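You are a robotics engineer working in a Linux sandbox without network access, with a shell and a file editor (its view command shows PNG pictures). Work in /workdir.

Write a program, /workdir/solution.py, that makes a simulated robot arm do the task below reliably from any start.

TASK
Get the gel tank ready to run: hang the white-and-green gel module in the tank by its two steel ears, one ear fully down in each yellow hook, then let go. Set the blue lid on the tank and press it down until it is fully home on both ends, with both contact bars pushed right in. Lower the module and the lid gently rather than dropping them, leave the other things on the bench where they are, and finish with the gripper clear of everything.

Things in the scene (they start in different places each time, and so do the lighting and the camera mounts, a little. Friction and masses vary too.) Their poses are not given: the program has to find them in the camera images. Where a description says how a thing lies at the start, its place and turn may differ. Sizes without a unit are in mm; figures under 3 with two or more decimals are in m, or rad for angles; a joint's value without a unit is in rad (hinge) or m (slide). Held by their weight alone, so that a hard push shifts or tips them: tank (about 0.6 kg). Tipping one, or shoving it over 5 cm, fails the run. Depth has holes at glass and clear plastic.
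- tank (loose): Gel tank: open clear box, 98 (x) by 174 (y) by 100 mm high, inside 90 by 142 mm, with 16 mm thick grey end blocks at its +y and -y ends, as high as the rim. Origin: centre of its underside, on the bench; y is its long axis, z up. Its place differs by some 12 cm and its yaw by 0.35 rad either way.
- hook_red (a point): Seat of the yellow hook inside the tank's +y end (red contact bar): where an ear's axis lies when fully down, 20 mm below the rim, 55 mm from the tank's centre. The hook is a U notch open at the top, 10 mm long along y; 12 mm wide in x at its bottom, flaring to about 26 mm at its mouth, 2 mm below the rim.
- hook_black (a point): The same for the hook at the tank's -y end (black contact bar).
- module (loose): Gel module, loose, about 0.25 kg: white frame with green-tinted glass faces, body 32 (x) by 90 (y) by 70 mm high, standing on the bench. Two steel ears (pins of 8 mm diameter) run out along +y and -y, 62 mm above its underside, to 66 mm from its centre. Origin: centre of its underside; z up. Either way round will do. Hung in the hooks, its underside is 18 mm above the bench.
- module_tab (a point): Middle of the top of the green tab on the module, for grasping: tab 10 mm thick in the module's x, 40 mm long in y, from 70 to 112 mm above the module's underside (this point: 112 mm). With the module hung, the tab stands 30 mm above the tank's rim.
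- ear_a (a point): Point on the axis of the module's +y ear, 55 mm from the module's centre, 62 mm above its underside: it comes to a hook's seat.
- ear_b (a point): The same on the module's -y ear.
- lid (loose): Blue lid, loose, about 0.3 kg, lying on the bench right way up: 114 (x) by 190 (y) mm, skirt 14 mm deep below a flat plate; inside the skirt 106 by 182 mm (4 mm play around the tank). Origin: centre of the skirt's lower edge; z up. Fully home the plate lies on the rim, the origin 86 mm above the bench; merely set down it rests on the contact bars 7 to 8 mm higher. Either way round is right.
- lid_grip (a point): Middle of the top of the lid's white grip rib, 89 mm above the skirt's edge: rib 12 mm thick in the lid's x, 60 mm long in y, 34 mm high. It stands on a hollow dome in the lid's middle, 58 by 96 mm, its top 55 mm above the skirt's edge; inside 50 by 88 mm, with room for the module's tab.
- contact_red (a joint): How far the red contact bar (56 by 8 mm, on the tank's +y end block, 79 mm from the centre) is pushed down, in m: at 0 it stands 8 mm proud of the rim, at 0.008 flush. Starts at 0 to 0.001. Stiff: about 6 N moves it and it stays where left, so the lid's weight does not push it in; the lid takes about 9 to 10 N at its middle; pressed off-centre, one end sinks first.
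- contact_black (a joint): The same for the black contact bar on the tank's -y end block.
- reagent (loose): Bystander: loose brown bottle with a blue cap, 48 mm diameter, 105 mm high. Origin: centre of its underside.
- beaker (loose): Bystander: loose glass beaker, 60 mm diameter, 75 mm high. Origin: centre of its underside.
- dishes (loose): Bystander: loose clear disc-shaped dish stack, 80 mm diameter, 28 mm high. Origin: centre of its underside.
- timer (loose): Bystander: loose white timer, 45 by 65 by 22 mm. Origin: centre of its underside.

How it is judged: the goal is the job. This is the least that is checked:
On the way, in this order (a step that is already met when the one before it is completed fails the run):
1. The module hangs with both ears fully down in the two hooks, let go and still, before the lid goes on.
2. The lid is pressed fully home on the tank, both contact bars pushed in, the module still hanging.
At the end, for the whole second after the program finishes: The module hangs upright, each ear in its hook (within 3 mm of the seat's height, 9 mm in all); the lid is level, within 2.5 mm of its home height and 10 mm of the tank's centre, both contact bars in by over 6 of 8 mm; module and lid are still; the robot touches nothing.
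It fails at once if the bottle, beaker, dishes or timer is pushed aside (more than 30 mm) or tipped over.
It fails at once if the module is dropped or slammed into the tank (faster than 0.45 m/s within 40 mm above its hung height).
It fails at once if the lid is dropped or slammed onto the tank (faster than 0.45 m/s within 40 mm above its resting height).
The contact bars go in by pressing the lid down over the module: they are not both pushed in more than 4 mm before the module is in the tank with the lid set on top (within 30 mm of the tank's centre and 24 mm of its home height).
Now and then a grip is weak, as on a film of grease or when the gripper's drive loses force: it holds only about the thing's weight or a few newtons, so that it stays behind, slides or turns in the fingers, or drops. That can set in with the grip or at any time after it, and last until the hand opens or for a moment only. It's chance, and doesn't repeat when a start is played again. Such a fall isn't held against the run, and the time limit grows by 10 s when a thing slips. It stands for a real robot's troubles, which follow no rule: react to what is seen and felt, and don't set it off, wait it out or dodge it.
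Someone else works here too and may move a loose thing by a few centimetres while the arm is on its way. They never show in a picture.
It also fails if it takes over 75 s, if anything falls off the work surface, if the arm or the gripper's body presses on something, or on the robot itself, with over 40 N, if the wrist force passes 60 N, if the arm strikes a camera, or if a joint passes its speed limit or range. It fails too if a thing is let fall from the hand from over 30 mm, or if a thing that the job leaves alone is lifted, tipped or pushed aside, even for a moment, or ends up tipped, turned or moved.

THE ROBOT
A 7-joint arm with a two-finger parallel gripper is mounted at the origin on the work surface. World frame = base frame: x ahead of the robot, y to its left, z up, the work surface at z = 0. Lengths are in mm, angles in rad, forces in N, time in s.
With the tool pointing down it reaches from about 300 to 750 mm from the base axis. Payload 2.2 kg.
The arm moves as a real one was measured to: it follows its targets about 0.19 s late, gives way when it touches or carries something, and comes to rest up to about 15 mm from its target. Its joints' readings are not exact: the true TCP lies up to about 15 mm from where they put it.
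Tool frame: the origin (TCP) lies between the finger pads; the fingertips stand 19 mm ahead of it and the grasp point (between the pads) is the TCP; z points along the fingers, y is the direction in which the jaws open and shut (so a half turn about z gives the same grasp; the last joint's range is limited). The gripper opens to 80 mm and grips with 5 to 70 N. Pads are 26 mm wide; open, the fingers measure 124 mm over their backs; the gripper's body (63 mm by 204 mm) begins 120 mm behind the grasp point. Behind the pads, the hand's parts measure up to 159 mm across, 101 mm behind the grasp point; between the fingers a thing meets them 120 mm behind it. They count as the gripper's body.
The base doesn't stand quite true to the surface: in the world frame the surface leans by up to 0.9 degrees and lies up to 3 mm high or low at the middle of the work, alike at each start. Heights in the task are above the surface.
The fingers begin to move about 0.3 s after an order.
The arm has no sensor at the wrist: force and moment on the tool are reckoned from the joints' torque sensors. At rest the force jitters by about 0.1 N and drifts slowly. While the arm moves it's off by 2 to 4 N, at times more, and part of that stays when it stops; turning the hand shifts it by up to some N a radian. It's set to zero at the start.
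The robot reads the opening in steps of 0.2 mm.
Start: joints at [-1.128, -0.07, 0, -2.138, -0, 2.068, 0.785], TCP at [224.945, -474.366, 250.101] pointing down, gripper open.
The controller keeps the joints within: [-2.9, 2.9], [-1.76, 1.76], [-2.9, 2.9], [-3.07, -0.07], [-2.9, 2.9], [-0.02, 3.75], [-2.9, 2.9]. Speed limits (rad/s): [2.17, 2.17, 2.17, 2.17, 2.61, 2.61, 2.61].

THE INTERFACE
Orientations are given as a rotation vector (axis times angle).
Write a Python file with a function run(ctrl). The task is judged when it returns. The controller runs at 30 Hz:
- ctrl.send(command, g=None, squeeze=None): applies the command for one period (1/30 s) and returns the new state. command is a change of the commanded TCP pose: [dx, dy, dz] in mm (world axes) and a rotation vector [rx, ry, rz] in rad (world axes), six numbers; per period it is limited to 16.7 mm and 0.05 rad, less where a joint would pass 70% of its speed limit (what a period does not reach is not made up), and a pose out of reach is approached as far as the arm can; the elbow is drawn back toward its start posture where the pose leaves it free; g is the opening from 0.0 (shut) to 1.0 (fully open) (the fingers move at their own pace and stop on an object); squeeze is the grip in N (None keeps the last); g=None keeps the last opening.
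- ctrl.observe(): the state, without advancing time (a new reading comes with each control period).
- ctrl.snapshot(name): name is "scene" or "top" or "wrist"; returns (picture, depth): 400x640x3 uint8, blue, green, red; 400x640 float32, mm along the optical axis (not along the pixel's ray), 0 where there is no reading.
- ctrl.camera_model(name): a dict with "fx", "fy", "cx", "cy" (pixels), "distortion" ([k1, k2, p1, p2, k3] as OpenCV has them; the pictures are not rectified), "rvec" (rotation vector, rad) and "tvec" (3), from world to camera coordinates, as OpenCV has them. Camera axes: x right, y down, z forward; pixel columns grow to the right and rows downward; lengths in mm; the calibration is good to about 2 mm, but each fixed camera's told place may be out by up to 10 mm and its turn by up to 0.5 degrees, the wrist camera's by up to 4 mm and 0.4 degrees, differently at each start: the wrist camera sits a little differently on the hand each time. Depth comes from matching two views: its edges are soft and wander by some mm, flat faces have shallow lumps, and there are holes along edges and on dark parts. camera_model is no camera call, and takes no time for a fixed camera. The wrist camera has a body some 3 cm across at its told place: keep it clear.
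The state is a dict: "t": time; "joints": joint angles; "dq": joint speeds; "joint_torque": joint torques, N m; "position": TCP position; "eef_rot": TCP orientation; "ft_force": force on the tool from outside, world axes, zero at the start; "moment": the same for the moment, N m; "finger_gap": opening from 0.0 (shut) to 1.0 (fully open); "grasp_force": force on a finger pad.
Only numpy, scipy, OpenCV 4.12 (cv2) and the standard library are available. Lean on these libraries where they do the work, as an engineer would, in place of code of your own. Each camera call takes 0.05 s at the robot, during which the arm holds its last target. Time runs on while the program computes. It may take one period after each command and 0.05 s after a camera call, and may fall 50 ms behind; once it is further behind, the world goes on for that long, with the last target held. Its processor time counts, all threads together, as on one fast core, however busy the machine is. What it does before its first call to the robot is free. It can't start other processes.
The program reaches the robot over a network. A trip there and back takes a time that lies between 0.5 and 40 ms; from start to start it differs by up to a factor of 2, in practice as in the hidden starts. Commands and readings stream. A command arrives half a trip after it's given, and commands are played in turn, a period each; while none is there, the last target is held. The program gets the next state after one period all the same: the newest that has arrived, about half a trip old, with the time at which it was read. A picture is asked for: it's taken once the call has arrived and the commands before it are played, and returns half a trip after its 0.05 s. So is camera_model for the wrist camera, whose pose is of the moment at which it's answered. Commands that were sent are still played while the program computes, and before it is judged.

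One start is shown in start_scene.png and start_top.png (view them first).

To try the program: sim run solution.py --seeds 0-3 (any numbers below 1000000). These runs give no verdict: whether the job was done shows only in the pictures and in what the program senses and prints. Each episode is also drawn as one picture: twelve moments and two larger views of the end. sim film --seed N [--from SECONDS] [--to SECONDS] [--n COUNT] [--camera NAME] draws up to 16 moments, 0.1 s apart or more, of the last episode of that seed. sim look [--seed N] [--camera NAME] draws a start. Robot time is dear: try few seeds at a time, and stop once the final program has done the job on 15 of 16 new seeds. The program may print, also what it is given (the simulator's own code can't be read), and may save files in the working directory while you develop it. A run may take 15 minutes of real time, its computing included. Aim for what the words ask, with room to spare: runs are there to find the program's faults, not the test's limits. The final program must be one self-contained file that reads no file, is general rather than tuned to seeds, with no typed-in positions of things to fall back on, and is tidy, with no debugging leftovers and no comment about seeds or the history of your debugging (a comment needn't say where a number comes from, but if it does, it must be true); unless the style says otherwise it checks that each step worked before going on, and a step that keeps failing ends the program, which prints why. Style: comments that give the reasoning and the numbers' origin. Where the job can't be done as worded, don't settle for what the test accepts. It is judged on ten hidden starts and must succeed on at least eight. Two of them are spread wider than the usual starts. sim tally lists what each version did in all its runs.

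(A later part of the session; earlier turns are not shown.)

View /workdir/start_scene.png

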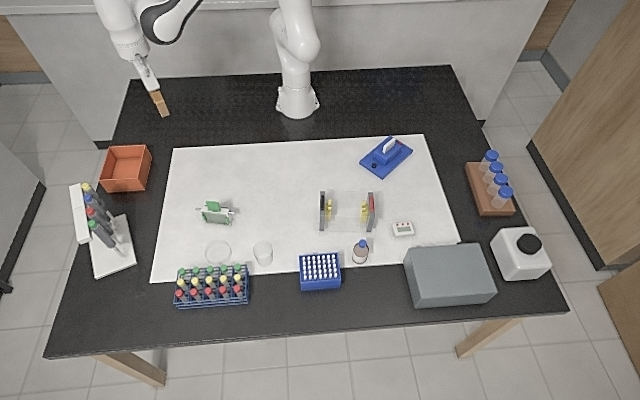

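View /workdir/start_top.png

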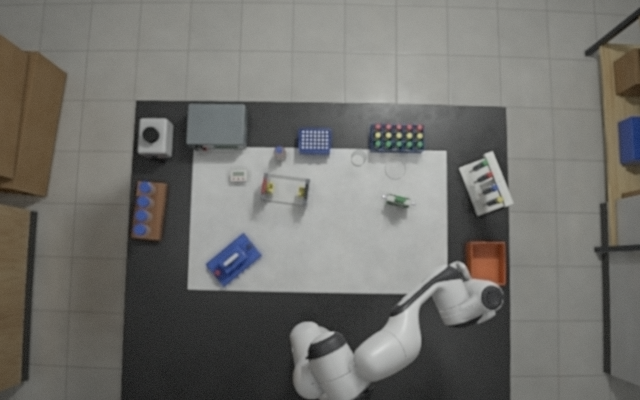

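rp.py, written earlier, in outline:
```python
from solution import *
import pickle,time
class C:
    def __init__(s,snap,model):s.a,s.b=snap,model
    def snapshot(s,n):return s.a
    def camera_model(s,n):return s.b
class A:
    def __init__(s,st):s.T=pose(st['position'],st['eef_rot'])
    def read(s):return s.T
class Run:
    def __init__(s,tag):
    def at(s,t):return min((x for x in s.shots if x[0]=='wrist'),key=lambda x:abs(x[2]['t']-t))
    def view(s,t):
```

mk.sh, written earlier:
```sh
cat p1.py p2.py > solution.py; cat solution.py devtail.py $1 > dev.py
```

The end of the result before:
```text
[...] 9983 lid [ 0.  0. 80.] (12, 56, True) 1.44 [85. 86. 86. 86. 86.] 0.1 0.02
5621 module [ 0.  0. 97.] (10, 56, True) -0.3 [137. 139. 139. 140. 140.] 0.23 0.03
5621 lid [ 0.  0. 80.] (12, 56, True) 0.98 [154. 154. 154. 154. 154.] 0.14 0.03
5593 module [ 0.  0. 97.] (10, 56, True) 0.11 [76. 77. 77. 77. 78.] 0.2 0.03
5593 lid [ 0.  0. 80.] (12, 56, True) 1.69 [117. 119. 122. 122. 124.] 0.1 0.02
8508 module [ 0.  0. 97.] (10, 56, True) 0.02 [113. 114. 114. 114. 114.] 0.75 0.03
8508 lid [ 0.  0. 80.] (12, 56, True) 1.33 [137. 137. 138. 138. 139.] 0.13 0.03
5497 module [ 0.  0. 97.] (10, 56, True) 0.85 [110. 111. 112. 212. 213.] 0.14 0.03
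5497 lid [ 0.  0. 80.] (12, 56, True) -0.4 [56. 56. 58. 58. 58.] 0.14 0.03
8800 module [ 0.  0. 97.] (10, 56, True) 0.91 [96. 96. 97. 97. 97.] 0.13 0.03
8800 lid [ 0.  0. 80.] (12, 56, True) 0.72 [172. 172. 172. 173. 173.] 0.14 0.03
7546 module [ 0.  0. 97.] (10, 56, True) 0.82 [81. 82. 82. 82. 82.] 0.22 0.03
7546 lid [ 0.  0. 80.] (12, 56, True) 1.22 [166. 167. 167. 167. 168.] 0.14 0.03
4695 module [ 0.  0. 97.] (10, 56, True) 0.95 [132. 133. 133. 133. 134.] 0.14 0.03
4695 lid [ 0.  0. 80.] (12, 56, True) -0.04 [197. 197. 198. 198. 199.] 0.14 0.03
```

```bash
cd /workdir; python3 - <<'E'
from rp import *
r=Run('8508');v=r.view(r.shots[3][2]['t'])
m0=View.match
def m(s,sh,P,g,*a):
    t=time.time();x=m0(s,sh,P,g,*a);print(sh.name,len(P),len(g),None if x is None else (x[:3,3],s.tilt_of(x)),time.time()-t);return x
View.match=m
print([(len(b),np.median(b,0)) for b in blobs(v.colour['green'],v.cloud,60)])
T=v.find_module(v.tool[:3,3]+(0,50,0));cv2.imwrite('a.png',draw(v,[(MODULE,T)]))
E
cat > hookA.py <<'E'

def HOOK():
    # test only: open the fingers during the carry, to see the recovery
    st=dict(done=set(),until=-1);s0=Arm.step;c0=Job.carry_to_tank
    def carry(s):
        st['job']=s;return c0(s)
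    Job.carry_to_tank=carry
    def step(s,*a,**k):
        j=st.get('job')
        if j and j.held and j.held.name in DROP and j.held.name not in st['done']:
            d=np.linalg.norm(s.reference[:2,3]-j.tank[:2,3]);d0=np.linalg.norm(j.taken_from[:2,3]-j.tank[:2,3])
            if d<DROP[j.held.name](d0):
                st['done'].add(j.held.name);st['until']=s.state['t']+0.3;s.opening=25;print('TEST DROP',s.state['t'])
        if 0<st['until']<s.state['t']:s.opening=0;st['until']=-1
        return s0(s,*a,**k)
    Arm.step=step
E
(cat hookA.py; echo "DROP={'module':lambda d0:d0-25}") > h.py; sh mk.sh h.py; sim run dev.py --seeds 2,5
```

```text
[(460, array([519.132, 240.708, 114.74 ], dtype=float32))]
module 1585 4 None 0.0664520263671875
module 1585 20 (array([521.402, 238.222,   2.809]), np.float64(0.007399528141614301)) 0.26623010635375977
seed 2: ran (63.78 s, 3.92 s of it while the program computed)
  peaks (forces smoothed over 0.04 s; joint_speed as a share of its limit): {'wrist_N': 4.63, 'joint_speed': 0.65}; upsets: ['module was moved 19 mm at 5.1 s']
  printed:
      5.9 search [499.9 392.5   3.3] [-0.051  0.002  2.731] h-0.3 tilt0.005
      5.9 hangs False [[-235.0, 271.5, 61.5], [-225.4, 381.1, 62.0]]
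      5.9 choose_grip [ 0.  0. 97.] [ 2.221 -2.221 -0.   ] (10, 56, True)
      10.3 pick gap 7.8 [0.  0.1 0. ] [-0.002  0.     0.   ]
    TEST DROP 12.1333
    13.1 s, module: the load fell out of the fingers
      17.1 search [505.1 376.7  21. ] [-1.385  1.088  1.328] h15.7 tilt1.570
      17.1 hangs False [[-287.6, 344.2, 15.6], [-191.4, 397.6, 15.8]]
      17.1 choose_grip [-9.  0. 98.] [ 2.829 -0.     1.366] (40, 66, False)
    22.9 s, module: the hand does not line up with the module
      26.1 search [503.7 376.9  18.3] [-1.396  1.093  1.339] h15.8 tilt1.572
      26.1 hangs False [[-284.0, 347.7, 15.7], [-187.4, 400.4, 15.8]]
      26.1 choose_grip [-9.  0. 98.] [ 2.829 -0.     1.366] (40, 66, False)
    32.0 s, module: the hand does not line up with the module
      35.2 search [499.7 375.3  17.9] [-1.366  1.116  1.308] h15.8 tilt1.572
      35.2 hangs False [[-294.5, 341.0, 15.6], [-197.4, 392.7, 15.9]]
      35.2 choose_grip [-9.  0. 98.] [ 2.636 -0.     1.709] (40, 66, False)
    41.1 s, module: the hand does not line up with the module
      44.2 search [498.1 373.5  22.6] [-1.405  1.139  1.255] h20.6 tilt1.623
      44.2 hangs False [[-289.9, 343.6, 16.1], [-191.4, 392.4, 18.7]]
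    44.1 s, module: the hand cannot get at the module as it lies
      48.5 search [502.5 376.7  19.9] [-1.384  1.098  1.325] h15.8 tilt1.571
      48.5 hangs False [[-296.9, 338.4, 16.9], [-201.9, 393.7, 17.3]]
      48.5 choose_grip [-9.  0. 98.] [ 2.829 -0.     1.366] (40, 66, False)
    54.4 s, module: the hand does not line up with the module
      62.4 search [502.  371.5  23.5] [-1.427  1.156  1.302] h21.5 tilt1.631
      62.4 hangs False [[-283.4, 342.6, 18.1], [-186.2, 394.0, 16.9]]
    62.2 s, module: the hand cannot get at the module as it lies
    Stopped: the module is not seen in place after 7 tries
    log 5621
seed 5: ran (28.05 s, 4.03 s of it while the program computed)
  peaks (forces smoothed over 0.04 s; joint_speed as a share of its limit): {'wrist_N': 3.51, 'joint_speed': 0.41}
  printed:
      4.6 search [ 407.8 -256.4    6.5] [-0.014  0.035  2.612] h-0.8 tilt0.006
      4.6 hangs False [[-91.0, -406.3, 69.7], [-51.2, -303.8, 67.3]]
      4.6 choose_grip [ 0.  0. 97.] [ 2.221 -2.221 -0.   ] (10, 56, True)
      9.1 pick gap 7.8 [0.  0.8 0. ] [-0.  0.  0.]
    TEST DROP 10.95
    11.9 s, module: the load fell out of the fingers
      13.7 search [ 501.8 -111.3   50. ] [0.248 1.666 2.313] h41.1 tilt1.225
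      13.7 hangs False [[0.4, -161.1, 114.1], [7.2, -124.5, 10.6]]
    13.5 s, module: the hand cannot get at the module as it lies
      16.2 search [ 501.7 -113.2   49.2] [0.246 1.653 2.298] h41.1 tilt1.221
      16.2 hangs False [[0.3, -161.3, 114.2], [8.7, -124.6, 10.8]]
    16.0 s, module: the hand cannot get at the module as it lies
      18.9 search [ 501.6 -114.5   49.5] [-1.235  0.187 -0.301] h41.2 tilt1.224
      18.9 hangs False [[7.7, -124.3, 10.8], [1.2, -161.1, 114.2]]
    18.8 s, module: the hand cannot get at the module as it lies
      21.4 search [ 502.6 -113.6   49.4] [-1.235  0.166 -0.291] h41.0 tilt1.221
      21.4 hangs False [[7.3, -124.1, 10.9], [0.3, -161.2, 114.2]]
    21.2 s, module: the hand cannot get at the module as it lies
      24.1 search [ 501.3 -113.3   49.3] [0.246 1.656 2.301] h41.1 tilt1.222
      24.1 hangs False [[-0.2, -161.3, 114.1], [8.0, -124.6, 10.8]]
    23.7 s, module: the hand cannot get at the module as it lies
      26.6 search [ 502.3 -113.1   49.2] [-1.234  0.176 -0.295] h41.0 tilt1.221
      26.6 hangs False [[6.7, -124.2, 10.8], [-0.3, -161.2, 114.1]]
    26.4 s, module: the hand cannot get at the module as it lies
    Stopped: the module is not seen in place after 7 tries
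    log 5497
seed 2 drawn, picture: /workdir/pics/film_19_2.png
seed 5 drawn, picture: /workdir/pics/film_19_5.png
2 run
```

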